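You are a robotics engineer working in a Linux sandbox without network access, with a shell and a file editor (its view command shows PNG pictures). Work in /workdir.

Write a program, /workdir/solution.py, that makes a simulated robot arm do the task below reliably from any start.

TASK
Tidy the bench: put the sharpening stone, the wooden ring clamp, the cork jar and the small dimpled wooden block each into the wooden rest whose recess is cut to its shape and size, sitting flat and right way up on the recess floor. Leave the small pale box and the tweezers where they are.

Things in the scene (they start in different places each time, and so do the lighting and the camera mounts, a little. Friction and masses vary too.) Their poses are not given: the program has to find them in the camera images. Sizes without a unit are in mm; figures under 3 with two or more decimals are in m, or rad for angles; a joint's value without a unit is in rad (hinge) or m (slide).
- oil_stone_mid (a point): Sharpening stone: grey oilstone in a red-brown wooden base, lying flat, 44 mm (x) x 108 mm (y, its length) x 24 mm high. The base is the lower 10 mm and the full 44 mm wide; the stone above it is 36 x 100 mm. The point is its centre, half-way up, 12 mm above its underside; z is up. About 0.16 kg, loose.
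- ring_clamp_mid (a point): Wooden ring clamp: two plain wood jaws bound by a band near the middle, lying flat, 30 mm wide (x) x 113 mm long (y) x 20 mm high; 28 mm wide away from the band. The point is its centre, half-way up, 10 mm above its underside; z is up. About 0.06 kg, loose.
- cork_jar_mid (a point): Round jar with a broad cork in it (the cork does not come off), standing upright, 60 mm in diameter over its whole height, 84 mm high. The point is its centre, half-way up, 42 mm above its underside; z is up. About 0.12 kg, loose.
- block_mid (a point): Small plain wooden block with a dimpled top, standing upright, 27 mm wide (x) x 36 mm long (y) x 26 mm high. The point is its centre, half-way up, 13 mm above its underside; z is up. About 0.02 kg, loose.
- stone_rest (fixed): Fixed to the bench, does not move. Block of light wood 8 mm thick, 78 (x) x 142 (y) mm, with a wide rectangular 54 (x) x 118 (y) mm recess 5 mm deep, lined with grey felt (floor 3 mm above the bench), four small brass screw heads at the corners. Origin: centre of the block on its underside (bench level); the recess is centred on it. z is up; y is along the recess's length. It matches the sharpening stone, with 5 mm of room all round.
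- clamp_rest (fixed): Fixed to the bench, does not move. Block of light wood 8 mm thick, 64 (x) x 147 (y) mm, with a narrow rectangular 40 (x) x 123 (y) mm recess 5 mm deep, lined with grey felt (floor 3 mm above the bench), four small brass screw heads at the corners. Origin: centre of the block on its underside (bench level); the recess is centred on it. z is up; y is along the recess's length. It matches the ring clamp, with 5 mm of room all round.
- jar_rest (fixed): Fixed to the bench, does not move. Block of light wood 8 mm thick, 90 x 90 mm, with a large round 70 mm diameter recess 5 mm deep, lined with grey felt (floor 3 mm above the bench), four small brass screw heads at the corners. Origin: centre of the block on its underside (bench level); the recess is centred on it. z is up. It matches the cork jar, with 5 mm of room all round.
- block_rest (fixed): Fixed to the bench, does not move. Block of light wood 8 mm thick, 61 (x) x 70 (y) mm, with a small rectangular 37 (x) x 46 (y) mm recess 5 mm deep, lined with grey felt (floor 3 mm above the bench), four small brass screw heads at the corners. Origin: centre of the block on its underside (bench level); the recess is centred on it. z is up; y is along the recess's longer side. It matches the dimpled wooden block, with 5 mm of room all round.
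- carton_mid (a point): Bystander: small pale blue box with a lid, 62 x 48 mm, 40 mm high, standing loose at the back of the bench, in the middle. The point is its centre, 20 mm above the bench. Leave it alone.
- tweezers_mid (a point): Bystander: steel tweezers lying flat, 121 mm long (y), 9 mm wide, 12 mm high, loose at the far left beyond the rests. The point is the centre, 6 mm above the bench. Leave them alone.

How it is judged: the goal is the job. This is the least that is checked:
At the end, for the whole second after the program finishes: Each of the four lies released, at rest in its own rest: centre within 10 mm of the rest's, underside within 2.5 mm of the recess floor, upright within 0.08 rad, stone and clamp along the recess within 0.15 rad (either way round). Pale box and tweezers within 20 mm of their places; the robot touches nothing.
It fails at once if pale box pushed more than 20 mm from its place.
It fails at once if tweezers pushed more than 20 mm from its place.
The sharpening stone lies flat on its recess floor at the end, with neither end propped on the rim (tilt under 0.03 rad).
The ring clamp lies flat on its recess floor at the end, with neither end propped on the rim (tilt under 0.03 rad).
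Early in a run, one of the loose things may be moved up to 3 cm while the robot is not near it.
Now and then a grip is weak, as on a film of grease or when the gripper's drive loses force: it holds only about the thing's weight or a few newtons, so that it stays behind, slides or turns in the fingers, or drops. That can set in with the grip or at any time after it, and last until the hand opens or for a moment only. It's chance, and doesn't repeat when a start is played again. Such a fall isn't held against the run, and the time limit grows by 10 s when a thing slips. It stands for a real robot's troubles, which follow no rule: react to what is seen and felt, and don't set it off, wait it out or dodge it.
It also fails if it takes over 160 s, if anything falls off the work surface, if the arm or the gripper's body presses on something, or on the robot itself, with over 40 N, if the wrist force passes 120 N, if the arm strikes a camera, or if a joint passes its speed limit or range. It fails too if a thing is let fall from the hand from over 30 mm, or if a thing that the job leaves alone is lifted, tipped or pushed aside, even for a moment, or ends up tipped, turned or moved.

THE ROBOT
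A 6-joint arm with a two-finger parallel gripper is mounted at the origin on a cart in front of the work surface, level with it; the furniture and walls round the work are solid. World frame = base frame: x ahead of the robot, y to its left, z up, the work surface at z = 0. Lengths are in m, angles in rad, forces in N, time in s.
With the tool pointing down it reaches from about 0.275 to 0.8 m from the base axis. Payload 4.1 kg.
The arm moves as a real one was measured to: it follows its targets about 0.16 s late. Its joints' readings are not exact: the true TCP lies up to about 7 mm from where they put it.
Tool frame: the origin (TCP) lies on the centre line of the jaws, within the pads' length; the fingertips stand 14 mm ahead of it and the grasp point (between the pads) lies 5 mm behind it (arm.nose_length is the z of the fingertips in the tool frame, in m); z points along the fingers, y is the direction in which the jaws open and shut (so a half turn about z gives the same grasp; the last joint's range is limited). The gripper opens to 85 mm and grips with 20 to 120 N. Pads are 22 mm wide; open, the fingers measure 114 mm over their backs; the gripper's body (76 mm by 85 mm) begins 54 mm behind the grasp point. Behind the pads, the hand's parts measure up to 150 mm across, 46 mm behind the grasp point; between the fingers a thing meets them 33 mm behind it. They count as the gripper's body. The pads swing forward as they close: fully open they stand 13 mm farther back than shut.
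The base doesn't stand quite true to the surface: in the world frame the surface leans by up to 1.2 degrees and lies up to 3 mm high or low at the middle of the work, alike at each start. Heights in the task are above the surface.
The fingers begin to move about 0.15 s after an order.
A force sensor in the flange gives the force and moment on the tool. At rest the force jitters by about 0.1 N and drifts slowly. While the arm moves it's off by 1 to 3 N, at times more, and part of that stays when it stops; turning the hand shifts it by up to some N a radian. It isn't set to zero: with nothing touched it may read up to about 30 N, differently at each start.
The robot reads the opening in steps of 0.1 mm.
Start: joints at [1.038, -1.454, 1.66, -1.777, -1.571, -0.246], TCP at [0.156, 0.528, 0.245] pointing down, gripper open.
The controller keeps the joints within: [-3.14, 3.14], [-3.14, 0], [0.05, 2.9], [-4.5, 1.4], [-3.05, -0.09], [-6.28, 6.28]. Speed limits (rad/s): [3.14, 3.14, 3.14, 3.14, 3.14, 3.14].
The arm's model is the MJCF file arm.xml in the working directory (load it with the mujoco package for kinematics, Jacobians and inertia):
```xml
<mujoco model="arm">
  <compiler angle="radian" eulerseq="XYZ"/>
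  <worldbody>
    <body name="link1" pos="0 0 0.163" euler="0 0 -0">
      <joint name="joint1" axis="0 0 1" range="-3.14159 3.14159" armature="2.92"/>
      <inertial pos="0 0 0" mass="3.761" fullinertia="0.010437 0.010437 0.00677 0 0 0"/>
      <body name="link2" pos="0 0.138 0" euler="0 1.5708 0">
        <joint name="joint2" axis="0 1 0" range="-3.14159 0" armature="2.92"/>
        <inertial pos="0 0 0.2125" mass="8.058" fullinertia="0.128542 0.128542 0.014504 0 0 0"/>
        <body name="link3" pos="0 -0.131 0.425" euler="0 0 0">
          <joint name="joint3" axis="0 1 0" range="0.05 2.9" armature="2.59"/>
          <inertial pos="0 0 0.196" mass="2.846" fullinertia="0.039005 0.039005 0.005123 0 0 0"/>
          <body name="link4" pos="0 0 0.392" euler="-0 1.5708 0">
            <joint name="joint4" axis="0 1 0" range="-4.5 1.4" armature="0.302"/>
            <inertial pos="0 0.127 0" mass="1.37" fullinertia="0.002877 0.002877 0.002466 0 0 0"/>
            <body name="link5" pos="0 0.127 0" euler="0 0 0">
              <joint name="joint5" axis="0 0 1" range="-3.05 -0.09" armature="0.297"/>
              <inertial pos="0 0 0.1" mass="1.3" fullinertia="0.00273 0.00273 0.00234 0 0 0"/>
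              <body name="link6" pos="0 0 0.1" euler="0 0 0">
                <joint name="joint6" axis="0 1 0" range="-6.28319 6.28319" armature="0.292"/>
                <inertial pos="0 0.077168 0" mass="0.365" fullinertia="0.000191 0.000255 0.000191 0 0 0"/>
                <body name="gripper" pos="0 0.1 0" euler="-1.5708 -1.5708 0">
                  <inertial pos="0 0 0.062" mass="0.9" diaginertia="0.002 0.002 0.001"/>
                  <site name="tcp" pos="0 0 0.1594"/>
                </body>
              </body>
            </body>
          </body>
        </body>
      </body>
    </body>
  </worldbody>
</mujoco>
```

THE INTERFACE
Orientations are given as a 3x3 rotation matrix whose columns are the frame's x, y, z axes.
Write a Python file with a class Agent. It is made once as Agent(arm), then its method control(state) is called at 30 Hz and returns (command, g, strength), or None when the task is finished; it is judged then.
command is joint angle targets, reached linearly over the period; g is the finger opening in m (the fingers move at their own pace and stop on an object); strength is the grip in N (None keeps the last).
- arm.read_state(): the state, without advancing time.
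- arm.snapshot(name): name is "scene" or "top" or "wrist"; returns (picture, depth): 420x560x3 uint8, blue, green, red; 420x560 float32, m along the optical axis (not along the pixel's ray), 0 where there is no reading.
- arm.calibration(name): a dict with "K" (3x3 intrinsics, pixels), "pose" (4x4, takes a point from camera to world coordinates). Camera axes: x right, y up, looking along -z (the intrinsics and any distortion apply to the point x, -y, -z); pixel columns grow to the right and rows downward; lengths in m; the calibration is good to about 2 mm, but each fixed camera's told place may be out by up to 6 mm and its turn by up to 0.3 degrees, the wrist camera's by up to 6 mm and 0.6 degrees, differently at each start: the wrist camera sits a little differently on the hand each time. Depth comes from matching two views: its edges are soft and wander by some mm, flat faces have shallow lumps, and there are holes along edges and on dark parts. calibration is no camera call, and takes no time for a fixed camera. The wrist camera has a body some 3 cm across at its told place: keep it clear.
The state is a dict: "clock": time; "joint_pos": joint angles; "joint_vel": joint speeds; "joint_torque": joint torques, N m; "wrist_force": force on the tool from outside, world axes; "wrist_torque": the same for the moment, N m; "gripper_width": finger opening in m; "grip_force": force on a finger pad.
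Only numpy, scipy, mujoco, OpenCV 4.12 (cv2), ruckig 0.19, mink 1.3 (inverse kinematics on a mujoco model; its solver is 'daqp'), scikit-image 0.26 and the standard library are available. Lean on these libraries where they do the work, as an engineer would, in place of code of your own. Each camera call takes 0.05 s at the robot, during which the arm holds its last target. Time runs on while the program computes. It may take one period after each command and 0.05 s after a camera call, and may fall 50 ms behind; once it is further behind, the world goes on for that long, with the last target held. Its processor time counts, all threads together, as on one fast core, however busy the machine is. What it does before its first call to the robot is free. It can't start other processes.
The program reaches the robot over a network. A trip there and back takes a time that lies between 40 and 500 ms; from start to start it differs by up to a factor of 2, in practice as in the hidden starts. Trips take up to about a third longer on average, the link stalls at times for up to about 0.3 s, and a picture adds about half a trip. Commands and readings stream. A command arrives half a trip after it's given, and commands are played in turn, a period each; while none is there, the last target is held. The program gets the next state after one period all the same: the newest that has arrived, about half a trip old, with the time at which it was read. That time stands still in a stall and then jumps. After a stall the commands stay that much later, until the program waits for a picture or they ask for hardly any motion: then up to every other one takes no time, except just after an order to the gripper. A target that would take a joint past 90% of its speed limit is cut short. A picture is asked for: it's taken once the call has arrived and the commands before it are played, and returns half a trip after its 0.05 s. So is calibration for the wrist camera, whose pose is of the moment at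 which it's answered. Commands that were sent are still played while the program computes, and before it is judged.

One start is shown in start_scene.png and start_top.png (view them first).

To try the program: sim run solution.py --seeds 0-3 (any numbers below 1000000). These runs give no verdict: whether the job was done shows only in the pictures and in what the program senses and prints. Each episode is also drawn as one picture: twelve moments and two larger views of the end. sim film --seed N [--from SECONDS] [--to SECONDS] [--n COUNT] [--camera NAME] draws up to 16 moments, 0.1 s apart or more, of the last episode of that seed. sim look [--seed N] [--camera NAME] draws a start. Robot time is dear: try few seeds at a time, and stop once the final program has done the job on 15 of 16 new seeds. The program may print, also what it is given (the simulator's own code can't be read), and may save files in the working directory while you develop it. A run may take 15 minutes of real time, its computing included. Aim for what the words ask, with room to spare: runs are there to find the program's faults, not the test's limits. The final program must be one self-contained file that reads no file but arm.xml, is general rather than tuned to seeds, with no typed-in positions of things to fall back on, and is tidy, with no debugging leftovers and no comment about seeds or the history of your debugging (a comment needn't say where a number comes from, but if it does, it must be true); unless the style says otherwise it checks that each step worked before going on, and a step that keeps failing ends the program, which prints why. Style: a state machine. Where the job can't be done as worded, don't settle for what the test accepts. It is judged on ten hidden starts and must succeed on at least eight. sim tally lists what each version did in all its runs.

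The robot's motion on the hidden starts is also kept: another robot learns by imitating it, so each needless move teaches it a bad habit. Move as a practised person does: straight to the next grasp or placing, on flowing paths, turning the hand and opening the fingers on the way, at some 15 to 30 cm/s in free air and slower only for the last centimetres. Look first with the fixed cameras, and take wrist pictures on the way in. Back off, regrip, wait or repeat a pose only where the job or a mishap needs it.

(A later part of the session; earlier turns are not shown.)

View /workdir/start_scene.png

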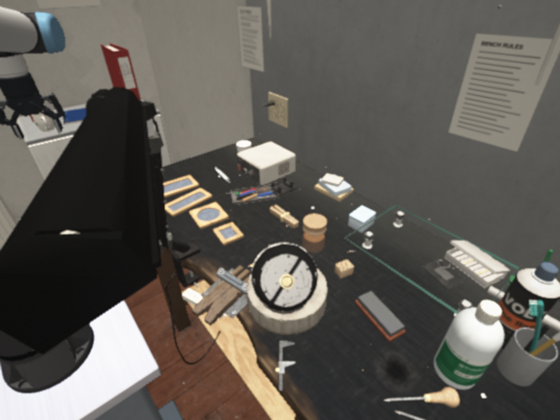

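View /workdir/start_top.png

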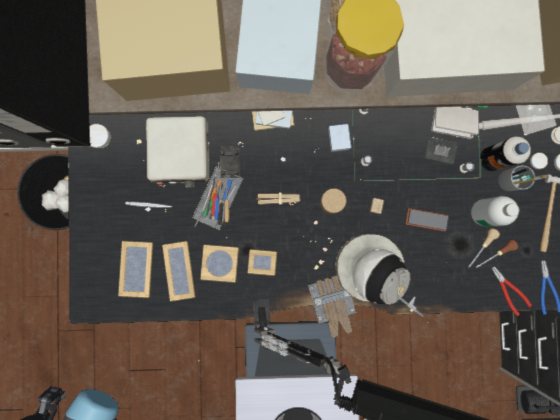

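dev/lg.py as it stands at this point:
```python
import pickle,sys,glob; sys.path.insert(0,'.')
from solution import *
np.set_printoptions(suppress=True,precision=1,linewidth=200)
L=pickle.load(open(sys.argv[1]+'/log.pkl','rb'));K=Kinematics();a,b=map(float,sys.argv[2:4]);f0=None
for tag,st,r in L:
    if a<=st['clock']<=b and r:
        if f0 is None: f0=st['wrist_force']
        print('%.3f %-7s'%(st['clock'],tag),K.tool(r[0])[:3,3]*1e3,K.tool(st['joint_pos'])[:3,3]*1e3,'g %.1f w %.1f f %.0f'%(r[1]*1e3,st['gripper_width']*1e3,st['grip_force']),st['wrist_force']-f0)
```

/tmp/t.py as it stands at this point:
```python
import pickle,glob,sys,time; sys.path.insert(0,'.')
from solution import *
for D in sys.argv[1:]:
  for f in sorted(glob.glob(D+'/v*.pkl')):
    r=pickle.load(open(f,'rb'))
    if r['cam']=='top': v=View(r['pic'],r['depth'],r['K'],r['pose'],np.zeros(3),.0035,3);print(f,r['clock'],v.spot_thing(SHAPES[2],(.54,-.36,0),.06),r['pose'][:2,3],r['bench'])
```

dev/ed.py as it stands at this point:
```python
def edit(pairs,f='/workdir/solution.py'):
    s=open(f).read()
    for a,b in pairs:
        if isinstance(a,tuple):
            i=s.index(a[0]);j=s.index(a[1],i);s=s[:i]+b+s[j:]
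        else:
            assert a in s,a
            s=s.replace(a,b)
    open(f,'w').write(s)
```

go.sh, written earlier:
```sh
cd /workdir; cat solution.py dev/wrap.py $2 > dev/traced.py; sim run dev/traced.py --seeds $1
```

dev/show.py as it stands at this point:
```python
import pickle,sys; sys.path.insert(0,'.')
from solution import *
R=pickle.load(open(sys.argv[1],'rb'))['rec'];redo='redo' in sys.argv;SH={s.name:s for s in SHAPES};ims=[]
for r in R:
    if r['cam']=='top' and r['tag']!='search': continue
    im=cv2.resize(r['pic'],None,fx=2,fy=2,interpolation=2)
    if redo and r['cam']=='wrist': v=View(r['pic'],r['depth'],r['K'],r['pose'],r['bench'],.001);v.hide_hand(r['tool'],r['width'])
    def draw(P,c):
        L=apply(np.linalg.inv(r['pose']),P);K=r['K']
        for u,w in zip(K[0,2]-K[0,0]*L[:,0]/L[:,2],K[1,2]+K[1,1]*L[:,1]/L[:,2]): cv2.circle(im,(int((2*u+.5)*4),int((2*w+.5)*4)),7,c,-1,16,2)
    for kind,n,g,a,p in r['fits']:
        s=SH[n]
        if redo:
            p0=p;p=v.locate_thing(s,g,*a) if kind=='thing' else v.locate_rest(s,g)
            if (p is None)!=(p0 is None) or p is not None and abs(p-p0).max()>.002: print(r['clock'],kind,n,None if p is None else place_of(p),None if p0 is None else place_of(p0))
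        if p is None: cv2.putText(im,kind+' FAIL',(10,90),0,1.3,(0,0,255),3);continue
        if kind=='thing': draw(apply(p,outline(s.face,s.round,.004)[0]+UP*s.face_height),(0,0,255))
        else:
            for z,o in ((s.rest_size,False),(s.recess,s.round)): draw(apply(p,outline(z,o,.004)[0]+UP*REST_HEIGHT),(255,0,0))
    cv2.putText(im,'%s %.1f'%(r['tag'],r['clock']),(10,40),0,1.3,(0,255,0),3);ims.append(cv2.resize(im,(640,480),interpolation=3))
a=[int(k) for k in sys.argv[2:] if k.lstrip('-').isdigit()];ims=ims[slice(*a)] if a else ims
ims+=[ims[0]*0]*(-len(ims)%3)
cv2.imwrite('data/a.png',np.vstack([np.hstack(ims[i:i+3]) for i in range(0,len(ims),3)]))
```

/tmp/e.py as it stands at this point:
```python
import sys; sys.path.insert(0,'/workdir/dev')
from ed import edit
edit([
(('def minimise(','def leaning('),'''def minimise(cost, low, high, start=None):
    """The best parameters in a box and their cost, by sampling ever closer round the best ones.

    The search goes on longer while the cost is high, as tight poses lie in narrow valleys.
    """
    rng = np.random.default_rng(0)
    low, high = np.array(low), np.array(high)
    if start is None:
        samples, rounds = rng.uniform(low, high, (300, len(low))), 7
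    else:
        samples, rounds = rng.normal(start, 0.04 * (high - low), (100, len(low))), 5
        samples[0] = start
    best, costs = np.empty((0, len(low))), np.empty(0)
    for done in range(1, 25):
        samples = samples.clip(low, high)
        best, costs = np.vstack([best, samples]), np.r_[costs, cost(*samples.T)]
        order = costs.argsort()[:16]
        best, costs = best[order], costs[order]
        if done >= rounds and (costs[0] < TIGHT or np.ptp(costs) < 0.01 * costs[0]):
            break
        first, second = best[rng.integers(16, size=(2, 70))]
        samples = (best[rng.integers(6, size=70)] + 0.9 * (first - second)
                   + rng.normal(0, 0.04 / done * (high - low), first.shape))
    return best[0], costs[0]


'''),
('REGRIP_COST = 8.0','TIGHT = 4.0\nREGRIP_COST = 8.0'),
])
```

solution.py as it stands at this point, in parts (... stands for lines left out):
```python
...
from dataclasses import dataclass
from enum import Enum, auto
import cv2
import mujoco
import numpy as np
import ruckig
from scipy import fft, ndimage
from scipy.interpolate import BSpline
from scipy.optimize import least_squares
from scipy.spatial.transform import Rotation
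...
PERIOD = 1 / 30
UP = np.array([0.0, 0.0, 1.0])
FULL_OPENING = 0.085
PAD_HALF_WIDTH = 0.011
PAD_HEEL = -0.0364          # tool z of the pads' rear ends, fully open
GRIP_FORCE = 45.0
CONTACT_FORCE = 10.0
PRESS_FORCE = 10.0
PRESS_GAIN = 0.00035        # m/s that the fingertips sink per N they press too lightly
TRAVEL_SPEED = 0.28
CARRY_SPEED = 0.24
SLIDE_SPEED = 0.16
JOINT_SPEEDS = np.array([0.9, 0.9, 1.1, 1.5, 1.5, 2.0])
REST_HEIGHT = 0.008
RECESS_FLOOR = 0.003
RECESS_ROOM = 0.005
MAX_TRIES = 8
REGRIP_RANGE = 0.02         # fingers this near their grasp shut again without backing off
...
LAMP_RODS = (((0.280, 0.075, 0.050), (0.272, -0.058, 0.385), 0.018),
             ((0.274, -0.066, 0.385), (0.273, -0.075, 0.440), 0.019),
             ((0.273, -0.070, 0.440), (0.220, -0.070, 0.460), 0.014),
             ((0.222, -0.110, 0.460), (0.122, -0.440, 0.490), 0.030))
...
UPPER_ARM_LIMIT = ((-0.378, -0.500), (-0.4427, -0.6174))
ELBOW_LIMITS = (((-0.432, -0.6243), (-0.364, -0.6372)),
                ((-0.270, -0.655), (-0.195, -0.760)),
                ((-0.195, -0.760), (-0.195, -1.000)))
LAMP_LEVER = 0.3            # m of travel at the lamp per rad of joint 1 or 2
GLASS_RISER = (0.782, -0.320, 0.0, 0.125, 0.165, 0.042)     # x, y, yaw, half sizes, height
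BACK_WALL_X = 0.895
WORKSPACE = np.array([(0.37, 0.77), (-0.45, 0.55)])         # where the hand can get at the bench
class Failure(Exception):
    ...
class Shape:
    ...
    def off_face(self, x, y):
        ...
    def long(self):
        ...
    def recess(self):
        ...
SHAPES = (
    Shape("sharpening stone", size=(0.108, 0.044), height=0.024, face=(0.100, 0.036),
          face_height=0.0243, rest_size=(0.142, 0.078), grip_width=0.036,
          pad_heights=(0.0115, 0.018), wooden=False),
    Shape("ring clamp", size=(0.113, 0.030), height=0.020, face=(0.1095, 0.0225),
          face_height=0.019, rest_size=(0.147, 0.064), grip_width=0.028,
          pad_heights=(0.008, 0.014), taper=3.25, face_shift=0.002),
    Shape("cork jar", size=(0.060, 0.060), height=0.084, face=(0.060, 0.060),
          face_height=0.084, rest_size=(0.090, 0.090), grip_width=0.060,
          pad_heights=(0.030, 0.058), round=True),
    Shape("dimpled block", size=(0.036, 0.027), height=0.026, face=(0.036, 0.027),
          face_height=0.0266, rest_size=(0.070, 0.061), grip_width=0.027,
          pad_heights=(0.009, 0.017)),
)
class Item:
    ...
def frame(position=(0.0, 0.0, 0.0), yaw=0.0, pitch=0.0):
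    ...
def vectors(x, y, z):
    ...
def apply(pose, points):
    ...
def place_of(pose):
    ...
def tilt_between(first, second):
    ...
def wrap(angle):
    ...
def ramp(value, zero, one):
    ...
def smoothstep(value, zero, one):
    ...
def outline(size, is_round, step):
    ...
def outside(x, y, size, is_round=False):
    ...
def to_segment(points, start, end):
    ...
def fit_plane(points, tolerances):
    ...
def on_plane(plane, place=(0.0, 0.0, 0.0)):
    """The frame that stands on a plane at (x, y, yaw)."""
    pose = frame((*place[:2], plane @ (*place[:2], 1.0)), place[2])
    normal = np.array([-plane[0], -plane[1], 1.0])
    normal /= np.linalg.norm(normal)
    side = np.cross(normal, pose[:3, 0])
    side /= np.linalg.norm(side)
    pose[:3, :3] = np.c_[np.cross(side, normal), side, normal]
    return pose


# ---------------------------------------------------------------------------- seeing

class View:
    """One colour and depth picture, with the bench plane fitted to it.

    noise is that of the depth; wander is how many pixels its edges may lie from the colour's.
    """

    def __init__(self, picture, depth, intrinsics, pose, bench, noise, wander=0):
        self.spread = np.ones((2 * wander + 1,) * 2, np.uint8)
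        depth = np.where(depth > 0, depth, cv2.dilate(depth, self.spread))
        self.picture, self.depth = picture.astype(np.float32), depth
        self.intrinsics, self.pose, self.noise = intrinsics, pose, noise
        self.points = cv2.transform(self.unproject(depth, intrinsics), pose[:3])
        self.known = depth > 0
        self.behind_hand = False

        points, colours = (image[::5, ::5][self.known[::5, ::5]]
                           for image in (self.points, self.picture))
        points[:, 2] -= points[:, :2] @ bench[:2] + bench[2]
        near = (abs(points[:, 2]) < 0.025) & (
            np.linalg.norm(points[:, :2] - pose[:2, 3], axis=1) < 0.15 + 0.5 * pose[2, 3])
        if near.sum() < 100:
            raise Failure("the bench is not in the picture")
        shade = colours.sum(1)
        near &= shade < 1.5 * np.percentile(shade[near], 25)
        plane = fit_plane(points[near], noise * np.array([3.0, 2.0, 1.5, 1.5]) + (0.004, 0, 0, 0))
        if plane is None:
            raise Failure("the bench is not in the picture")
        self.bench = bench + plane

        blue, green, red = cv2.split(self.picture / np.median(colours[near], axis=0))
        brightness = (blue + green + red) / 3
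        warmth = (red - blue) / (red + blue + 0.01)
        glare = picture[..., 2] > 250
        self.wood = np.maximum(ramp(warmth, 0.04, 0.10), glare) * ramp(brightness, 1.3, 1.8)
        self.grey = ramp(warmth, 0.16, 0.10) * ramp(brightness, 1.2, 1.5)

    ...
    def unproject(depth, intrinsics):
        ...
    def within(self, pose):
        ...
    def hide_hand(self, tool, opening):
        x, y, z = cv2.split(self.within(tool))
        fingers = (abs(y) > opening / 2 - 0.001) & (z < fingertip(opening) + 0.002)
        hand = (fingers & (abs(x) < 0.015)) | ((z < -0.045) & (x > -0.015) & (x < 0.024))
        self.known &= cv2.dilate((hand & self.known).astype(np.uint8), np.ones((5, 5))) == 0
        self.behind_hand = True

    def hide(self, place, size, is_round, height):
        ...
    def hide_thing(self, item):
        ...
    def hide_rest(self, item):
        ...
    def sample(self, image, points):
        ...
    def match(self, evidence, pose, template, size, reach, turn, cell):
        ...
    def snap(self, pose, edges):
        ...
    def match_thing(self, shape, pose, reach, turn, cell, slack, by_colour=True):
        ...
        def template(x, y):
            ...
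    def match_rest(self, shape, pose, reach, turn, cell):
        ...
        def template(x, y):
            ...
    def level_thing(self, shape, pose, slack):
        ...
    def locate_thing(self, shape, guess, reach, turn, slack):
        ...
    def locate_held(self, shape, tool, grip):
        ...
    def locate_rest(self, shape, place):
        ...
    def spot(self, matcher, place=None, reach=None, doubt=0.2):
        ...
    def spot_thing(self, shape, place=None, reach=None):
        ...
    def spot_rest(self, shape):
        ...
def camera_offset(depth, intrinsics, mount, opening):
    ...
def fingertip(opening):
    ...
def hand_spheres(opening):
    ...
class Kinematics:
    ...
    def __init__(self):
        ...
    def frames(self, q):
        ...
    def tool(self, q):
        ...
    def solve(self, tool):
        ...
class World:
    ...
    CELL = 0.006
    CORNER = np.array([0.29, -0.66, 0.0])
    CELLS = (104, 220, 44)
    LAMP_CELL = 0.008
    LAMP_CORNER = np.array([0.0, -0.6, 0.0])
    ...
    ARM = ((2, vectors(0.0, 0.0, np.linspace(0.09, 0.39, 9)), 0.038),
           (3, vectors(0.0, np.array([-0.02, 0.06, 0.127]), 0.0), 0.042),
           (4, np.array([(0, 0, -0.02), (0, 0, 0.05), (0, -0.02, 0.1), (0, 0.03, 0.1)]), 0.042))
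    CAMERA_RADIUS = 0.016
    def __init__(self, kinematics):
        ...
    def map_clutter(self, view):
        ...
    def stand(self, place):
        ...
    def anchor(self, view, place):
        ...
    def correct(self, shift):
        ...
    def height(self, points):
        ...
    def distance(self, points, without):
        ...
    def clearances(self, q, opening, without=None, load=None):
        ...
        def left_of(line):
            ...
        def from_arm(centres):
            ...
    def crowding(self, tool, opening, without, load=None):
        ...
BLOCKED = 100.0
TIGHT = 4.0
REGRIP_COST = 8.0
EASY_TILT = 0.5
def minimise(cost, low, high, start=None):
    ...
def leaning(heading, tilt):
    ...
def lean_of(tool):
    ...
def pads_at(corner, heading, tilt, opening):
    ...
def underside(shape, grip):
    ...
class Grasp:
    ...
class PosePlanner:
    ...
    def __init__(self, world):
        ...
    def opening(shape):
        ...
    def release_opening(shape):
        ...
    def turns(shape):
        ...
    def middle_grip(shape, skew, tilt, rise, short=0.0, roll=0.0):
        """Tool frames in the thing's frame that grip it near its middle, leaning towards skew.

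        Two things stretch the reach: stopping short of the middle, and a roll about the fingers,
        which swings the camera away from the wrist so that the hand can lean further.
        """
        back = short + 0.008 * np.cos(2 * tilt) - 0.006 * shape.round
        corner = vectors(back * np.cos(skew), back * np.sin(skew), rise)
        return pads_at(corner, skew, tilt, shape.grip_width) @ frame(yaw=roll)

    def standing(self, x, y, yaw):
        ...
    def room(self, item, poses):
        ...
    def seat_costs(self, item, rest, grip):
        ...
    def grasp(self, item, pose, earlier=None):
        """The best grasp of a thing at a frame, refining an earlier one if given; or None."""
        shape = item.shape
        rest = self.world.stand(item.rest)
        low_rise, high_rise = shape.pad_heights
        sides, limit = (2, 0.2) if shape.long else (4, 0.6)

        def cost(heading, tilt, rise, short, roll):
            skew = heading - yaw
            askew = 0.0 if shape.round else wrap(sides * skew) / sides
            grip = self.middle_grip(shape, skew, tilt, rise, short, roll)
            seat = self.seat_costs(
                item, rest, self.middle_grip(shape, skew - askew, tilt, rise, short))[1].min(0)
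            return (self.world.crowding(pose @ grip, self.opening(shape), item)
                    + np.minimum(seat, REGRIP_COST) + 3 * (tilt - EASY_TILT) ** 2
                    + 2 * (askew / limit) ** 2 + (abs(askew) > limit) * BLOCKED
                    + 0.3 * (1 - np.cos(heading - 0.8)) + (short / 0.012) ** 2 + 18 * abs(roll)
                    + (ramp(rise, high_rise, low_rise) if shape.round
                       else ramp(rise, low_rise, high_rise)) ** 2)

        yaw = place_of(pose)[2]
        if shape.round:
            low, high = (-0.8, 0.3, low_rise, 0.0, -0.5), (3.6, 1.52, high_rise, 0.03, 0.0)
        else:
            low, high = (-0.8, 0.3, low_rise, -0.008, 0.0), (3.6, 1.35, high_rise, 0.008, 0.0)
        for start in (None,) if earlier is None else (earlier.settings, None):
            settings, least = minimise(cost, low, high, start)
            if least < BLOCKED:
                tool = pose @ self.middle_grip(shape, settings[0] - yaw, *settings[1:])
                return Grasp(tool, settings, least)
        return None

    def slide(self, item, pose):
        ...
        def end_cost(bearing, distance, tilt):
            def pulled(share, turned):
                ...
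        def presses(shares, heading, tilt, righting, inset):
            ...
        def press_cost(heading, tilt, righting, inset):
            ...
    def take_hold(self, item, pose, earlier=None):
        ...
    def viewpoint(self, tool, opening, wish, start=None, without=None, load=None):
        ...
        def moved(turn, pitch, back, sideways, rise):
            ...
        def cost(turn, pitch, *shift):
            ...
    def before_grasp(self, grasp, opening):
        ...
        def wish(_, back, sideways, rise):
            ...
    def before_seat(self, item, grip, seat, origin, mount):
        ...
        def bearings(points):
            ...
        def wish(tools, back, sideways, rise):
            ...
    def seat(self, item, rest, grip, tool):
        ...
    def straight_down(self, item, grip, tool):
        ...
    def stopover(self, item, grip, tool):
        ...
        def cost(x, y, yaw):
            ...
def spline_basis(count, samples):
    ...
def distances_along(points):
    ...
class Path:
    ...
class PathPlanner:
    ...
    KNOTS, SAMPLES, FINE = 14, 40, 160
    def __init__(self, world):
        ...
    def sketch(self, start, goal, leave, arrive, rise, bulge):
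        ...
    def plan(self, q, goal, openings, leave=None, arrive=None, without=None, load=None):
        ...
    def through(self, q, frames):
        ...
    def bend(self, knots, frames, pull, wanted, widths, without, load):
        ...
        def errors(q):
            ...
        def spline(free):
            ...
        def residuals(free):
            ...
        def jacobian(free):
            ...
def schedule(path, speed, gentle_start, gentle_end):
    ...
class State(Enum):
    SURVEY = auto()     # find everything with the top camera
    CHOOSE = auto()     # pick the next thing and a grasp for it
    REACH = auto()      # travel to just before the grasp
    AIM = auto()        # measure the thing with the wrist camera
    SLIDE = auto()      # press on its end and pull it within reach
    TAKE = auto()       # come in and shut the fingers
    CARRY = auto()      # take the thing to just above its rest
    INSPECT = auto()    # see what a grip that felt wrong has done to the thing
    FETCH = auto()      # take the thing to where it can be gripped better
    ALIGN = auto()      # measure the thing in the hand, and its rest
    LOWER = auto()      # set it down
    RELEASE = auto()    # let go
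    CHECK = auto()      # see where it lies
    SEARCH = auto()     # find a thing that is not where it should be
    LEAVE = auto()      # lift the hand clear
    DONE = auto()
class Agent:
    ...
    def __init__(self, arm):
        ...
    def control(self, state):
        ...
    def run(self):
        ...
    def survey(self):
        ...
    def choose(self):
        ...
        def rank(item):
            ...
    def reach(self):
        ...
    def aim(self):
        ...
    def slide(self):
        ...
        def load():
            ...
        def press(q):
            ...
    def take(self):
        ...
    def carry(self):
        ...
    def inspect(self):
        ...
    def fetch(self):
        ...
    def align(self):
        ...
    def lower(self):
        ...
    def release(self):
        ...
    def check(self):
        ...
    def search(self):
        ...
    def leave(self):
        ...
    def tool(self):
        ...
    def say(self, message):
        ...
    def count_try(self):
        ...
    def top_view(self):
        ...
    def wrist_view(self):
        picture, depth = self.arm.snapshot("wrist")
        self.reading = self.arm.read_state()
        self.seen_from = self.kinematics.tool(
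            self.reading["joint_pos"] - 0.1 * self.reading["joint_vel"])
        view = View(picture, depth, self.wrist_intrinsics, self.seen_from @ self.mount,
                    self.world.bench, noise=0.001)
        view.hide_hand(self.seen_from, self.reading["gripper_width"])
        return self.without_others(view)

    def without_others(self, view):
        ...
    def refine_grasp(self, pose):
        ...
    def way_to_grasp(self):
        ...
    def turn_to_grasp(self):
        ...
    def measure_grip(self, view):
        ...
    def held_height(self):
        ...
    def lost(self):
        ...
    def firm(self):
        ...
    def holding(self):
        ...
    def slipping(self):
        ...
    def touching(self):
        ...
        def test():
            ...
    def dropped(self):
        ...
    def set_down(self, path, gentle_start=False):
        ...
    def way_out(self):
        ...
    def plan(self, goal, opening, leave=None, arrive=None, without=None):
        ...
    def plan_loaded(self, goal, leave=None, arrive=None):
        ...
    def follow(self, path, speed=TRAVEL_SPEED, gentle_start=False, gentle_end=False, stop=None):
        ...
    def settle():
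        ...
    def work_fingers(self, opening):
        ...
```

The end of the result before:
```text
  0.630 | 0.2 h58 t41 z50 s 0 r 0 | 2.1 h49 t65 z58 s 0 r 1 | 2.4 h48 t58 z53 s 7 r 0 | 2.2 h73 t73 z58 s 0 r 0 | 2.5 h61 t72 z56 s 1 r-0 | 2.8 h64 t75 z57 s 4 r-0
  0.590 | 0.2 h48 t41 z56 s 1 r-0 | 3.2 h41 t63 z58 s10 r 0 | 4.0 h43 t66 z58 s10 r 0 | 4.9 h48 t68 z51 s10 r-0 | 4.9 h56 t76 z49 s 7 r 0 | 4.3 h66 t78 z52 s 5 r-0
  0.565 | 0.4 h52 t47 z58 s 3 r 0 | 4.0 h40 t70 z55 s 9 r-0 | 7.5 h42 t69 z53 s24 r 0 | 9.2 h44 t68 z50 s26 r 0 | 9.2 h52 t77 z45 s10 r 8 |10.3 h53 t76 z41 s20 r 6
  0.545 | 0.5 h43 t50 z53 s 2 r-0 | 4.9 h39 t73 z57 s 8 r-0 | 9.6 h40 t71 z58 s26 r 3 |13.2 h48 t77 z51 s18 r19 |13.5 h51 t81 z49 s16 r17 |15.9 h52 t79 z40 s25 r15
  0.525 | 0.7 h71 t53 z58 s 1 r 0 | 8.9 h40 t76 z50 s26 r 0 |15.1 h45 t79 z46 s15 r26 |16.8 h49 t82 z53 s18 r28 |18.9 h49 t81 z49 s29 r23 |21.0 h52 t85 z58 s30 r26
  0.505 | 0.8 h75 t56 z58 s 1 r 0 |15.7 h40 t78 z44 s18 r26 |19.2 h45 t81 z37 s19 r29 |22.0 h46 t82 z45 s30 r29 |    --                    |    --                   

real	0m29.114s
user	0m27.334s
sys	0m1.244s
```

```bash
cd /workdir && export OMP_NUM_THREADS=1 OPENBLAS_NUM_THREADS=1; bash dev/go.sh 104,106 > data/o.txt; grep -e '^seed' -e peaks -e data/ -e cork -e brak -e stopped -e 'all four' data/o.txt | cut -c1-150
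```

```text
seed 104: ran (39.18 s, 1.38 s of it while the program computed)
  peaks (forces smoothed over 0.04 s; joint_speed as a share of its limit): {'wrist_N': 7.79, 'joint_speed': 0.49}
    data/r22811582
          braked [ 0.4317 -0.7712 -4.3874]
      30.6 reach cork  -> [ 0.574  -0.3257  0.0935] az 41 tilt 75 w 0.0450
          aim cork  d [-0.5 -2.9 -0.4] yaw 0.000 tilt 0.009 [ 0.5259 -0.3911  0.0001]
      33.9 take cork  -> [ 0.5392 -0.3757  0.0609] az 49 tilt 82 w 0.0850 cost 19.2 [ 0.8607  1.4237  0.0505  0.0268 -0.4555]
      36.3 s  the fingers shut without the cork jar
          search cork  d [-10.  -16.6  -0.4] yaw -0.000 tilt 0.003 [ 0.5159 -0.4077  0.0001]
      37.6 s  stopped in CHOOSE: cannot reach the cork jar
seed 106: ran (68.13 s, 1.99 s of it while the program computed)
  peaks (forces smoothed over 0.04 s; joint_speed as a share of its limit): {'wrist_N': 8.3, 'joint_speed': 0.64}
    data/r22811339
          braked [ 0.3128  0.3397 -2.4071]
          braked [-0.3339 -0.4389  0.1841]
      39.3 reach cork  -> [ 0.5955 -0.346   0.088 ] az 42 tilt 67 w 0.0450
          aim cork  d [ 1.3 -0.8 -0.5] yaw -0.000 tilt 0.002 [ 0.5594 -0.3959 -0.0001]
      42.7 take cork  -> [ 0.5656 -0.3878  0.0598] az 52 tilt 79 w 0.0850 cost 12.5 [ 0.9152  1.3853  0.0486  0.0169 -0.2309]
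      44.9 carry cork  -> [0.4811 0.397  0.1047] az 42 tilt 62 w 0.0564
          align cork  d [-0.3 -2.5  0.6] yaw -0.000 tilt 0.013 [ 0.4861  0.4017 -0.1909]
      49.8 set_down cork  -> [0.4463 0.3054 0.0686] az 47 tilt 78 w 0.0561
      52.2 s  the cork jar is not where it was let go
      53.2 search cork  -> [0.1556 0.5275 0.2453] az 109 tilt 0 w 0.0850
      56.5 reach cork  -> [0.4498 0.3114 0.1415] az 39 tilt 30 w 0.0850
          aim cork  d [ 2.3 -4.4  2.5] yaw -0.000 tilt 0.002 [0.4402 0.2976 0.    ]
      60.0 take cork  -> [0.4353 0.2926 0.0752] az 45 tilt 29 w 0.0850 cost 0.0 [0.7878 0.5056 0.0579 0.     0.    ]
      61.9 carry cork  -> [0.4486 0.3145 0.1006] az 52 tilt 27 w 0.0565
          align cork  d [-0.4 -1.7  0.5] yaw 0.000 tilt 0.013 [0.4542 0.3205 0.1227]
      63.4 set_down cork  -> [0.437  0.2923 0.0766] az 52 tilt 29 w 0.0564
          check cork  d [-0.   0.8  2.5] yaw 0.000 tilt 0.001 [0.4409 0.2971 0.1241]
      65.5 s  the cork jar is in its rest
      65.5 leave cork  -> [0.4476 0.3061 0.1441] az 52 tilt 29 w 0.0780
      66.5 s  all four things are in their rests
seed 104 drawn, picture: /workdir/pics/film_35_104.png
seed 106 drawn, picture: /workdir/pics/film_35_106.png
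```

```bash
cd /workdir && export OMP_NUM_THREADS=1; python dev/lg.py data/r22811582 35.4 36.4 | cut -c1-16,60-; python dev/lg.py data/r22811339 44.3 46 | cut -c1-16,60-| awk 'NR%2'; python dev/show.py data/r22811582 -2 99; cp data/a.png /tmp/b.png;  python dev/show.py data/r22811339 -9 -3; python -c "
import cv2,numpy as np
cv2.imwrite('data/a.png',np.vstack([cv2.imread('/tmp/b.png'),cv2.imread('data/a.png')]))"; grep -A12 'seed 106: ' data/o.txt | head -0; sed -n '/seed 106: /,$p' data/o.txt | head -42 | cut -c1-110
```

View /workdir/data/a.png

```text
35.400 take+   [] g 0.0 w 85.0 f 0 [0. 0. 0.]
35.425 take+   [] g 0.0 w 85.0 f 0 [ 0.2 -0.6  0.4]
35.467 take+   [] g 0.0 w 85.0 f 0 [ 1.  -0.5  0.6]
35.500 take+   [] g 0.0 w 85.0 f 0 [ 1.6 -0.7  0.5]
35.533 take+   [] g 0.0 w 85.0 f 0 [ 0.8 -0.5  0.4]
35.567 take+   [] g 0.0 w 85.0 f 0 [ 1.  -0.5  0.6]
35.600 take+   [] g 0.0 w 85.0 f 0 [ 1.2 -0.6  0.7]
35.633 take+   [] g 0.0 w 85.0 f 0 [ 1.  -0.5  0.5]
35.675 take+   [] g 0.0 w 85.0 f 0 [ 0.7 -0.8  0.6]
35.708 take+   [] g 0.0 w 85.0 f 0 [ 0.5 -0.9  0.4]
35.742 take+   [] g 0.0 w 84.4 f 0 [ 0.9 -0.9  0.8]
35.775 take+   [] g 0.0 w 80.5 f 0 [ 0.7 -0.3  0.5]
35.800 take+   [] g 0.0 w 77.3 f 0 [ 0.8 -0.4  0.7]
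35.833 take+   [] g 0.0 w 72.8 f 0 [ 0.8 -0.3  0.4]
35.858 take+   [] g 0.0 w 69.4 f 0 [ 0.7 -0.7  0.5]
35.892 take+   [] g 0.0 w 64.6 f 2 [0.3 1.  4.8]
35.933 take+   [] g 0.0 w 58.6 f 4 [ 1.6 -0.4  1.8]
35.975 take+   [] g 0.0 w 52.4 f 33 [ 4.8  5.8 16.2]
36.008 take+   [] g 0.0 w 47.3 f 0 [ 0.2 -0.5 -0.4]
36.033 take+   [] g 0.0 w 43.5 f 0 [-0.1  0.1  0. ]
36.067 take+   [] g 0.0 w 38.3 f 0 [0.5 0.2 1.1]
36.100 take+   [] g 0.0 w 33.0 f 0 [0.9 0.1 0.5]
36.133 take+   [] g 0.0 w 27.7 f 0 [1.  0.1 0.1]
36.167 take+   [] g 0.0 w 22.4 f 0 [ 1.  -0.   0.1]
36.200 take+   [] g 0.0 w 17.1 f 0 [0.5 0.3 0.6]
36.242 take+   [] g 0.0 w 10.5 f 0 [ 0.6 -0.1  0.6]
36.275 take+   [] g 0.0 w 5.5 f 0 [ 0.6 -0.1  0.4]
36.308 take+   [] g 85.0 w 0.9 f 0 [ 0.7 -0.1  0.2]
36.342 take+   [] g 85.0 w 0.1 f 0 [ 0.3 -0.   0.7]
36.375 take+   [] g 85.0 w 0.0 f 0 [ 0.5 -0.1  0.4]
44.308 take+   [] g 0.0 w 85.0 f 0 [0. 0. 0.]
44.375 take+   [] g 0.0 w 85.0 f 0 [ 0.3  0.3 -0.5]
44.433 take+   [] g 0.0 w 85.0 f 0 [-0.1  0.1 -0.6]
44.508 take+   [] g 0.0 w 85.0 f 0 [-0.3  0.4 -0.5]
44.575 take+   [] g 0.0 w 85.0 f 0 [ 0.   0.3 -0.2]
44.650 take+   [] g 0.0 w 80.5 f 0 [-0.1  0.6 -0.1]
44.717 take+   [] g 0.0 w 71.7 f 0 [-0.2  0.4 -0.3]
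44.742 take+   [] g 0.0 w 68.1 f 1 [-0.9  1.9  0.7]
44.833 take+   [] g 0.0 w 57.1 f 41 [1.1 1.2 2.4]
44.892 carry   [] g 0.0 w 56.4 f 40 [0.  2.1 3. ]
45.067 carry   [] g 0.0 w 56.2 f 40 [-1.   1.8  3.2]
45.125 carry   [] g 0.0 w 56.2 f 40 [-0.7  1.9  3.3]
45.183 carry   [] g 0.0 w 56.2 f 40 [-1.   1.9  3.3]
45.242 carry   [] g 0.0 w 56.2 f 40 [-1.   1.8  3.1]
45.308 carry   [] g 0.0 w 56.2 f 40 [-0.9  2.2  3.2]
45.383 carry   [] g 0.0 w 56.2 f 40 [-0.9  1.9  2.8]
45.450 carry   [] g 0.0 w 56.2 f 41 [0.1 1.6 1. ]
45.525 carry   [] g 0.0 w 56.1 f 41 [-0.3  0.6 -1.8]
45.592 carry   [] g 0.0 w 56.1 f 41 [-0.1 -0.3 -1. ]
45.650 carry   [] g 0.0 w 56.1 f 41 [ 0.1  0.1 -0.6]
45.708 carry   [] g 0.0 w 56.1 f 41 [-0.2 -0.6 -1.5]
45.792 carry   [] g 0.0 w 56.1 f 41 [-1.3  0.1 -0.5]
45.867 carry   [] g 0.0 w 56.1 f 41 [-0.9 -0.6 -2. ]
45.908 carry   [] g 0.0 w 56.1 f 41 [-1.5 -0.3 -1.6]
45.992 carry   [] g 0.0 w 56.1 f 41 [-1.  -0.6 -2.7]
seed 106: ran (68.13 s, 1.99 s of it while the program computed)
  peaks (forces smoothed over 0.04 s; joint_speed as a share of its limit): {'wrist_N': 8.3, 'joint_speed': 0.
  printed:
    data/r22811339
       0.0 reach sharp -> [0.628  0.0565 0.0959] az 82 tilt 27 w 0.0854
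          aim sharp d [-3.  -3.  -0.2] yaw -0.038 tilt 0.002 [0.6275 0.0316 1.3906]
       5.0 take sharp -> [0.6277 0.0329 0.0296] az 79 tilt 28 w 0.0620 cost 0.2 [1.3867 0.4966 0.0127 0.0004 0
       6.8 carry sharp -> [0.4824 0.1812 0.0579] az -1 tilt 28 w 0.0345
          align rest d [ 1.57  0.87 -0.03] z 0.0006
          align sharp d [ 1.6 -0.3  0.8] yaw 0.000 tilt 0.014 [ 0.4828  0.1808 -0.005 ]
       9.1 set_down sharp -> [0.4643 0.188  0.0332] az -3 tilt 28 w 0.0345
          check sharp d [0.7 0.  2.8] yaw -0.000 tilt 0.001 [ 0.4653  0.1879 -0.0292]
      11.1 s  the sharpening stone is in its rest
      11.1 reach ring  -> [ 0.6326 -0.0832  0.0934] az 67 tilt 37 w 0.0620
          aim ring  d [ 0.7 -1.5  0.2] yaw -3.104 tilt 0.008 [ 0.6232 -0.1091 -1.926 ]
      13.7 take ring  -> [ 0.6241 -0.1066  0.0283] az 70 tilt 37 w 0.0540 cost 0.8 [1.2184 0.6538 0.0103 0.000
      15.6 carry ring  -> [0.4998 0.3678 0.0584] az -6 tilt 35 w 0.0253
          align rest d [ 0.2  -0.37 -0.01] z 0.0019
          align ring  d [-1.2  0.2 -0. ] yaw -0.000 tilt 0.019 [0.4994 0.3677 3.0382]
      19.1 set_down ring  -> [0.4678 0.4074 0.0338] az -7 tilt 36 w 0.0250
          check ring  d [ 0.1 -0.   3.2] yaw 0.000 tilt 0.007 [0.4668 0.4076 3.0294]
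      21.2 s  the ring clamp is in its rest
      21.2 reach dimpl -> [ 0.6353 -0.2003  0.0898] az 8 tilt 44 w 0.0480
          aim dimpl d [-0.8 -3.6 -0.2] yaw -0.000 tilt 0.006 [ 0.6004 -0.2079 -0.1571]
      24.9 take dimpl -> [ 0.6018 -0.2077  0.0301] az 7 tilt 46 w 0.0620 cost 1.7 [ 0.117   0.804   0.0132 -0.
      26.8 carry dimpl -> [0.4861 0.1006 0.0594] az 79 tilt 43 w 0.0277
          braked [ 0.3128  0.3397 -2.4071]
          inspect dimpl d [-1.9  1.1  0.1] yaw -0.000 tilt 0.021 [ 0.5983 -0.2071  0.1186]
      27.6 s  the dimpled block is slipping
      27.6 set_down dimpl -> [ 0.6012 -0.2082  0.0302] az 6 tilt 45 w 0.0258
          check dimpl d [ 0.5  0.8 -0.2] yaw 0.000 tilt 0.008 [ 0.5988 -0.2077  0.1189]
      29.3 take dimpl -> [ 0.6001 -0.2075  0.0298] az 10 tilt 47 w 0.0450 cost 1.3 [ 0.1701  0.8219  0.0135 -0
      30.4 carry dimpl -> [0.4836 0.1035 0.0601] az 80 tilt 44 w 0.0246
          braked [-0.3339 -0.4389  0.1841]
          inspect dimpl d [0.2 0.6 0.7] yaw 0.000 tilt 0.006 [ 0.5985 -0.2073  0.1797]
      31.4 s  the dimpled block is slipping
      31.4 set_down dimpl -> [ 0.5999 -0.2078  0.0338] az 10 tilt 47 w 0.0260
          check dimpl d [-0.3 -0.  -0.1] yaw -0.000 tilt 0.010 [ 0.5983 -0.2081  0.1797]
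      33.1 take dimpl -> [ 0.6    -0.2078  0.0298] az 10 tilt 47 w 0.0450 cost 1.2 [ 0.1712  0.8271  0.0135 -0
      34.4 carry dimpl -> [0.4837 0.104  0.0601] az 80 tilt 44 w 0.0245
          align rest d [-2.68 -0.62  0.02] z 0.0001
          align dimpl d [0.  1.5 0.9] yaw 0.000 tilt 0.027 [0.4827 0.1039 1.3899]
```

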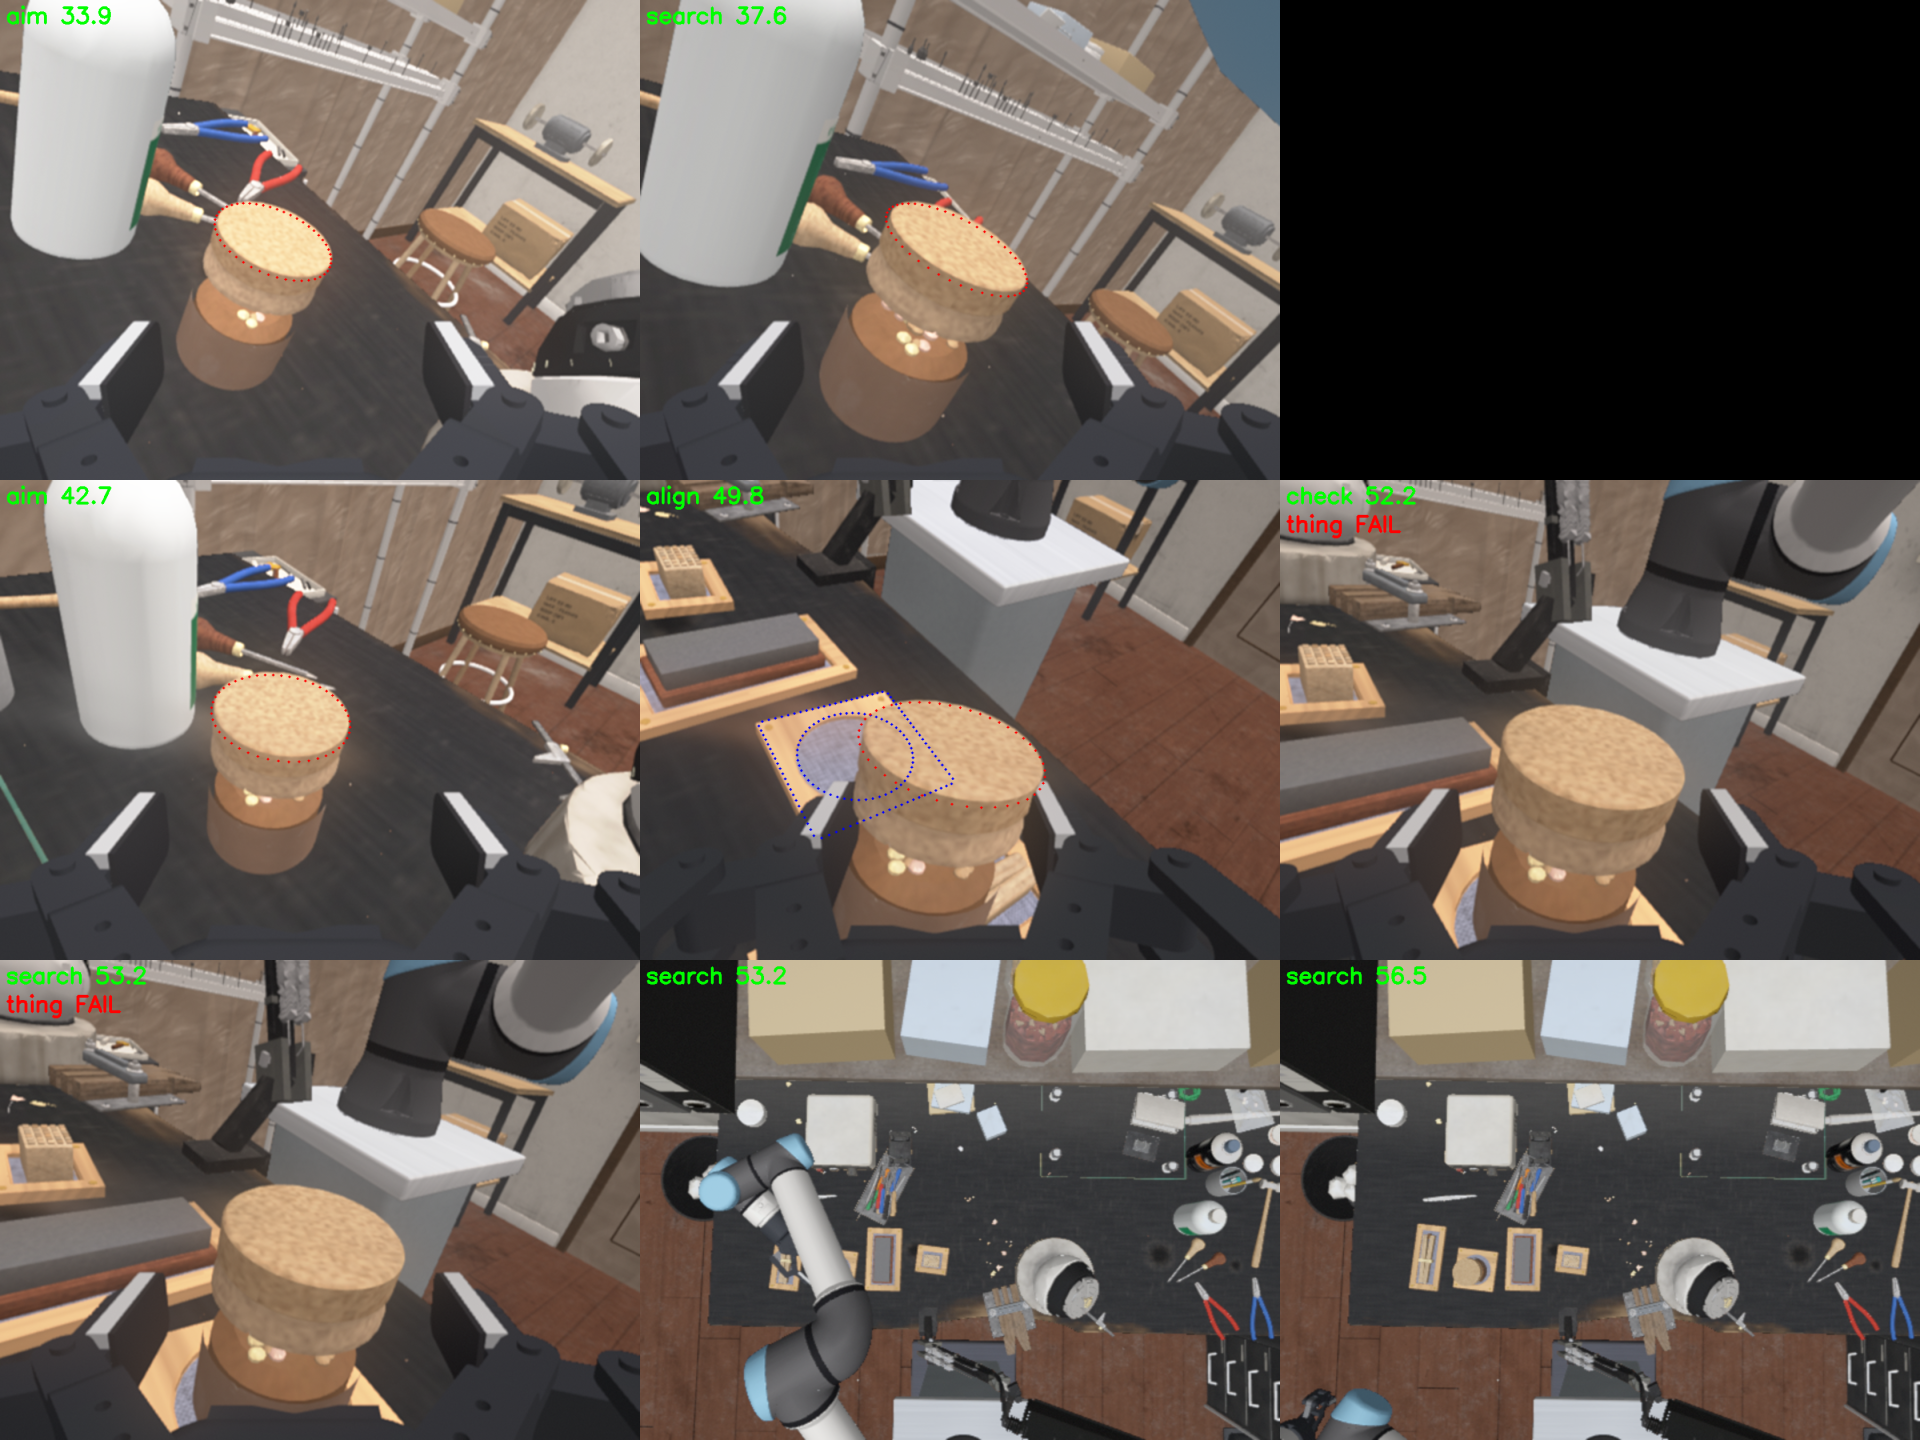

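```bash
cd /workdir && export OMP_NUM_THREADS=1; cat > /tmp/t.py <<'E'
import pickle,glob,sys,time; sys.path.insert(0,'.')
from solution import *
np.set_printoptions(suppress=True,precision=4,linewidth=200)
M=View.match_thing;sc=[]
def m(*a,**k): r=M(*a,**k);sc.append((round(r[1],2),r[0][:3,3]));return r
View.match_thing=m
for f in sorted(glob.glob('data/r22811339/v*.pkl'))[-9:]:
    r=pickle.load(open(f,'rb'))
    if r['cam']!='wrist': continue
    v=View(r['pic'],r['depth'],r['K'],r['pose'],r['bench'],.001);v.hide_hand(r['tool'],r['width'])
    _,n,g,a,p=[x for x in r['fits'] if x[0]=='thing'][0];sc.clear();v.locate_thing(SHAPES[2],g,*a)
    print(r['tag'],v.bench,r['bench'],sc)
    if r['tag']=='check': cv2.imwrite('data/a.png',np.hstack([r['pic'],np.dstack([v.wood*255]*3),cv2.applyColorMap((ramp(v.points[...,2],-.01,.1)*255*v.known).astype('u1'),cv2.COLORMAP_TURBO)]))
# which things moved
for D in sorted(glob.glob('data/r2[0-9]*')):
    R=[pickle.load(open(f,'rb')) for f in sorted(glob.glob(D+'/v*.pkl'))[:9]];R=[r for r in R if r['cam']=='top']
    if len(R)<2: continue
    V=[View(r['pic'],r['depth'],r['K'],R[0]['pose'],np.zeros(3),.0035,3) for r in R[:2]];o=[]
    for s in SHAPES:
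        p,_=V[0].spot_thing(s);q,b=V[1].spot_thing(s,p,.045)
        if b>.6 and np.hypot(*(q-p)[:2])>.006: o+=[s.name,p[:2],(q-p)*[1e3,1e3,1]]
    print(D,*o)
E
python /tmp/t.py
```

View /workdir/data/a.png

```text
aim [ 0.0142 -0.0047 -0.0106] [ 0.0047  0.0059 -0.0025] [(0.78, array([ 0.5611, -0.3951, -0.0008])), (0.89, array([ 0.5594, -0.3967, -0.0013])), (0.89, array([ 0.5594, -0.3959, -0.0013]))]
align [ 0.0137 -0.0014 -0.0025] [ 0.0047  0.0059 -0.0011] [(0.63, array([0.4831, 0.399 , 0.0394])), (0.82, array([0.4865, 0.4019, 0.0415])), (0.82, array([0.4861, 0.4017, 0.0413]))]
check [ 0.0235 -0.0262  0.0059] [ 0.0047  0.0059 -0.0007] [(0.05, array([0.4308, 0.3276, 0.0075]))]
search [ 0.0217  0.0041 -0.0078] [ 0.0047  0.0059 -0.0007] [(0.02, array([0.5276, 0.3597, 0.0052]))]
aim [ 0.0099 -0.0034 -0.0016] [ 0.0047  0.0059 -0.0007] [(0.89, array([0.441 , 0.299 , 0.0017])), (0.91, array([0.4395, 0.2975, 0.0042])), (0.91, array([0.4402, 0.2976, 0.0042]))]
align [ 0.0138  0.0002 -0.0041] [ 0.0047  0.0059 -0.0022] [(0.59, array([0.4515, 0.3218, 0.0288])), (0.6, array([0.4543, 0.3204, 0.0293])), (0.6, array([0.4542, 0.3205, 0.0293]))]
check [ 0.0135 -0.0005 -0.004 ] [ 0.0047  0.0059 -0.0017] [(0.74, array([0.441 , 0.2963, 0.0018])), (0.74, array([0.441 , 0.2964, 0.0043])), (0.75, array([0.4409, 0.2971, 0.0043]))]
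data/r20869414 sharpening stone [ 0.5427 -0.3617] [ -9.7745 -18.7991   0.    ]
data/r20869654 ring clamp [ 0.567 -0.355] [ 9.2576 12.1361  0.    ]
data/r21579481 dimpled block [ 0.607 -0.22 ] [15.0014 19.9959 -0.0001]
data/r21579684 cork jar [ 0.552 -0.375] [-19.9999   8.0003  -0.    ]
data/r21579831
data/r21579957 sharpening stone [ 0.5361 -0.3661] [-19.3699  -3.5767   0.    ]
data/r22236291 sharpening stone [ 0.5361 -0.3661] [-19.8362  -5.5215   0.0001]
data/r22236348 dimpled block [ 0.607 -0.22 ] [15.0014 19.996  -0.0001]
data/r22238542 cork jar [ 0.527 -0.362] [ -6.9999 -21.9996   0.    ]
data/r22238675 cork jar [ 0.642 -0.088] [ -3.0007 -16.9988  -0.0001]
data/r22421775 cork jar [ 0.552 -0.371] [  6.9992 -24.      -0.    ]
data/r22811339 cork jar [ 0.552 -0.371] [  6.9993 -23.9999  -0.    ]
data/r22811582 cork jar [ 0.527 -0.362] [ -6.9999 -21.9996   0.    ]
[ WARN:0@0.659] global loadsave.cpp:1063 imwrite_ Unsupported depth image for selected encoder is fallbacked to CV_8U.
```

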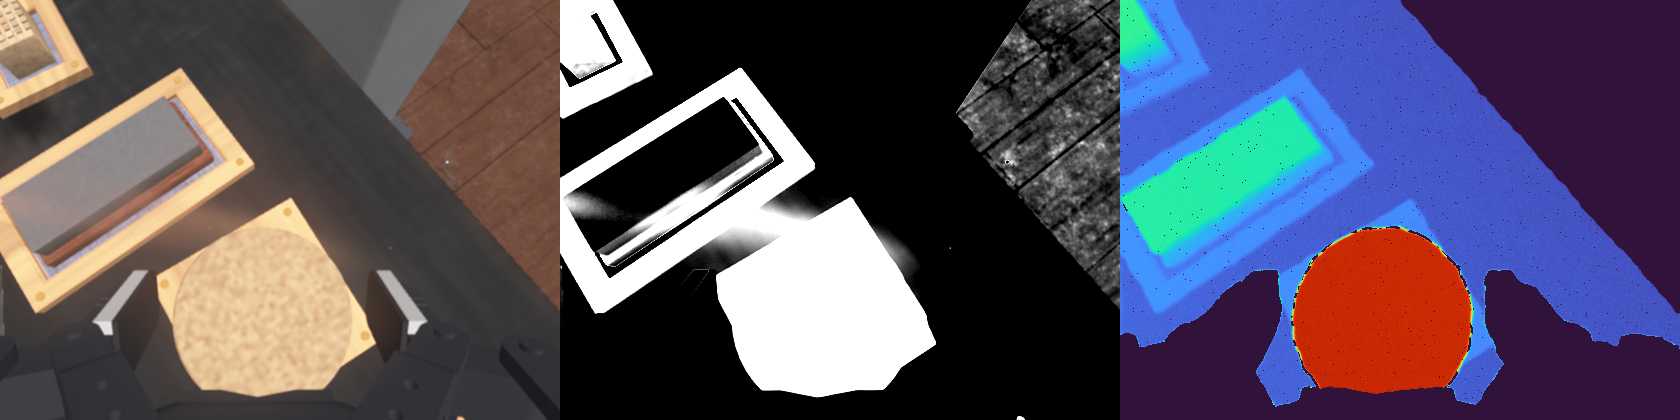

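```bash
cd /workdir && cat > /tmp/e.py <<'E'
import sys; sys.path.insert(0,'/workdir/dev')
from ed import edit
edit([
('''may lie from the colour's.
''','''may lie from the colour's.
    hand is the tool frame and the finger opening, if the picture shows the hand.
'''),
('bench, noise, wander=0):','bench, noise, wander=0, hand=None):'),
('''        self.known = depth > 0
        self.behind_hand = False
''','''        self.known = depth > 0
        self.behind_hand = hand is not None
        if self.behind_hand:
            self.hide_hand(*hand)
'''),
('''np.ones((5, 5))) == 0
        self.behind_hand = True
''','''np.ones((5, 5))) == 0
'''),
('< 0.15 + 0.5 * pose[2, 3])','< 0.22 + 0.45 * pose[2, 3])'),
('np.percentile(shade[near], 25)','np.percentile(shade[near], 12)'),
('''self.world.bench, noise=0.001)
        view.hide_hand(self.seen_from, self.reading["gripper_width"])
''','''self.world.bench, noise=0.001,
                    hand=(self.seen_from, self.reading["gripper_width"]))
'''),
('''        corner = vectors(back * np.cos(skew), back * np.sin(skew), rise)''','''        corner = vectors(back * np.cos(skew), back * np.sin(skew), rise + 0.012 * abs(roll))'''),
('''+ (short / 0.012) ** 2 + 18 * abs(roll)
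''','''+ 18 * abs(roll)
                    + (short / 0.012) ** 2 + 10 * ramp(short, 0.018, 0.03) ** 2
'''),
('low_rise, 0.0, -0.5)','low_rise, 0.0, -0.53)'),
])
E
python /tmp/e.py; export OMP_NUM_THREADS=1; sed -i "s/,.001);v.hide_hand(r\['tool'\],r\['width'\])/,.001,0,(r['tool'],r['width']))/" dev/*.py; cat > /tmp/t.py <<'E'
import pickle,glob,sys,time; sys.path.insert(0,'.')
from solution import *
np.set_printoptions(suppress=True,precision=1,linewidth=200)
SH={s.name:s for s in SHAPES};n=0
M=View.match_thing;sc=[];lo={}
def m(*a,**k): r=M(*a,**k);sc.append(r[1]);return r
View.match_thing=m
for D in sorted(glob.glob('data/r2[0-9]*')):
  if D.endswith('79957'): continue
  S=[]
  for f in sorted(glob.glob(D+'/v*.pkl')):
    r=pickle.load(open(f,'rb'))
    if r['cam']!='wrist': continue
    v=View(r['pic'],r['depth'],r['K'],r['pose'],r['bench'],.001,0,(r['tool'],r['width']));S.append(v.bench[:2])
    for k,nm,g,a,p in r['fits']:
        sc.clear();q=v.locate_thing(SH[nm],g,*a) if k=='thing' else v.locate_rest(SH[nm],g);n+=1
        if sc and q is not None: lo.setdefault((r['tag'],nm[:5]),[]).append((sc[0],sc[-1]))
        if (q is None) or (p is None) or abs(q-p)[:3,3].max()>.0016: print(f,r['tag'],k,nm,None if q is None else q[:3,3]*1e3,None if p is None else p[:3,3]*1e3)
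  print(D,'slope spread',np.ptp(S,axis=0)*1e3)
print(n,{k:tuple(np.min(v,0).round(2).tolist()) for k,v in lo.items()})
E
python /tmp/t.py
```

```text
data/r20869414 slope spread [11.  10.7]
data/r20869654/v010.pkl align thing cork jar None [508.7 400.3  18.5]
data/r20869654/v019.pkl align thing ring clamp [492.   24.9  28.8] [486.7  24.3  28.7]
data/r20869654 slope spread [11.3 13.8]
data/r21579481 slope spread [ 5.5 13.3]
data/r21579684 slope spread [ 8.9 20.2]
data/r21579831 slope spread [9.5 4.5]
data/r22236291 slope spread [5.5 3.4]
data/r22236348 slope spread [ 5.5 12.5]
data/r22238542 slope spread [3.9 4.2]
data/r22238675 slope spread [6.1 2.8]
data/r22421775 slope spread [13.1 13.7]
data/r22811339/v021.pkl check thing cork jar [440.6 298.3   5.2] None
data/r22811339/v022.pkl search thing cork jar [440.7 298.6   5.1] None
data/r22811339 slope spread [13.7 12.1]
data/r22811582 slope spread [4.5 9.4]
212 {('aim', 'ring '): (0.7, 0.7), ('align', 'ring '): (0.42, 0.44), ('check', 'ring '): (0.43, 0.57), ('aim', 'cork '): (0.67, 0.85), ('align', 'cork '): (0.56, 0.56), ('check', 'cork '): (0.46, 0.69), ('aim', 'dimpl'): (0.83, 0.86), ('align', 'dimpl'): (0.57, 0.56), ('check', 'dimpl'): (0.79, 0.82), ('aim', 'sharp'): (0.77, 0.85), ('align', 'sharp'): (0.55, 0.54), ('check', 'sharp'): (0.67, 0.7), ('inspect', 'sharp'): (0.55, 0.56), ('inspect', 'dimpl'): (0.56, 0.6), ('inspect', 'cork '): (0.53, 0.86), ('search', 'cork '): (0.61, 0.76), ('inspect', 'ring '): (0.5, 0.47)}
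```

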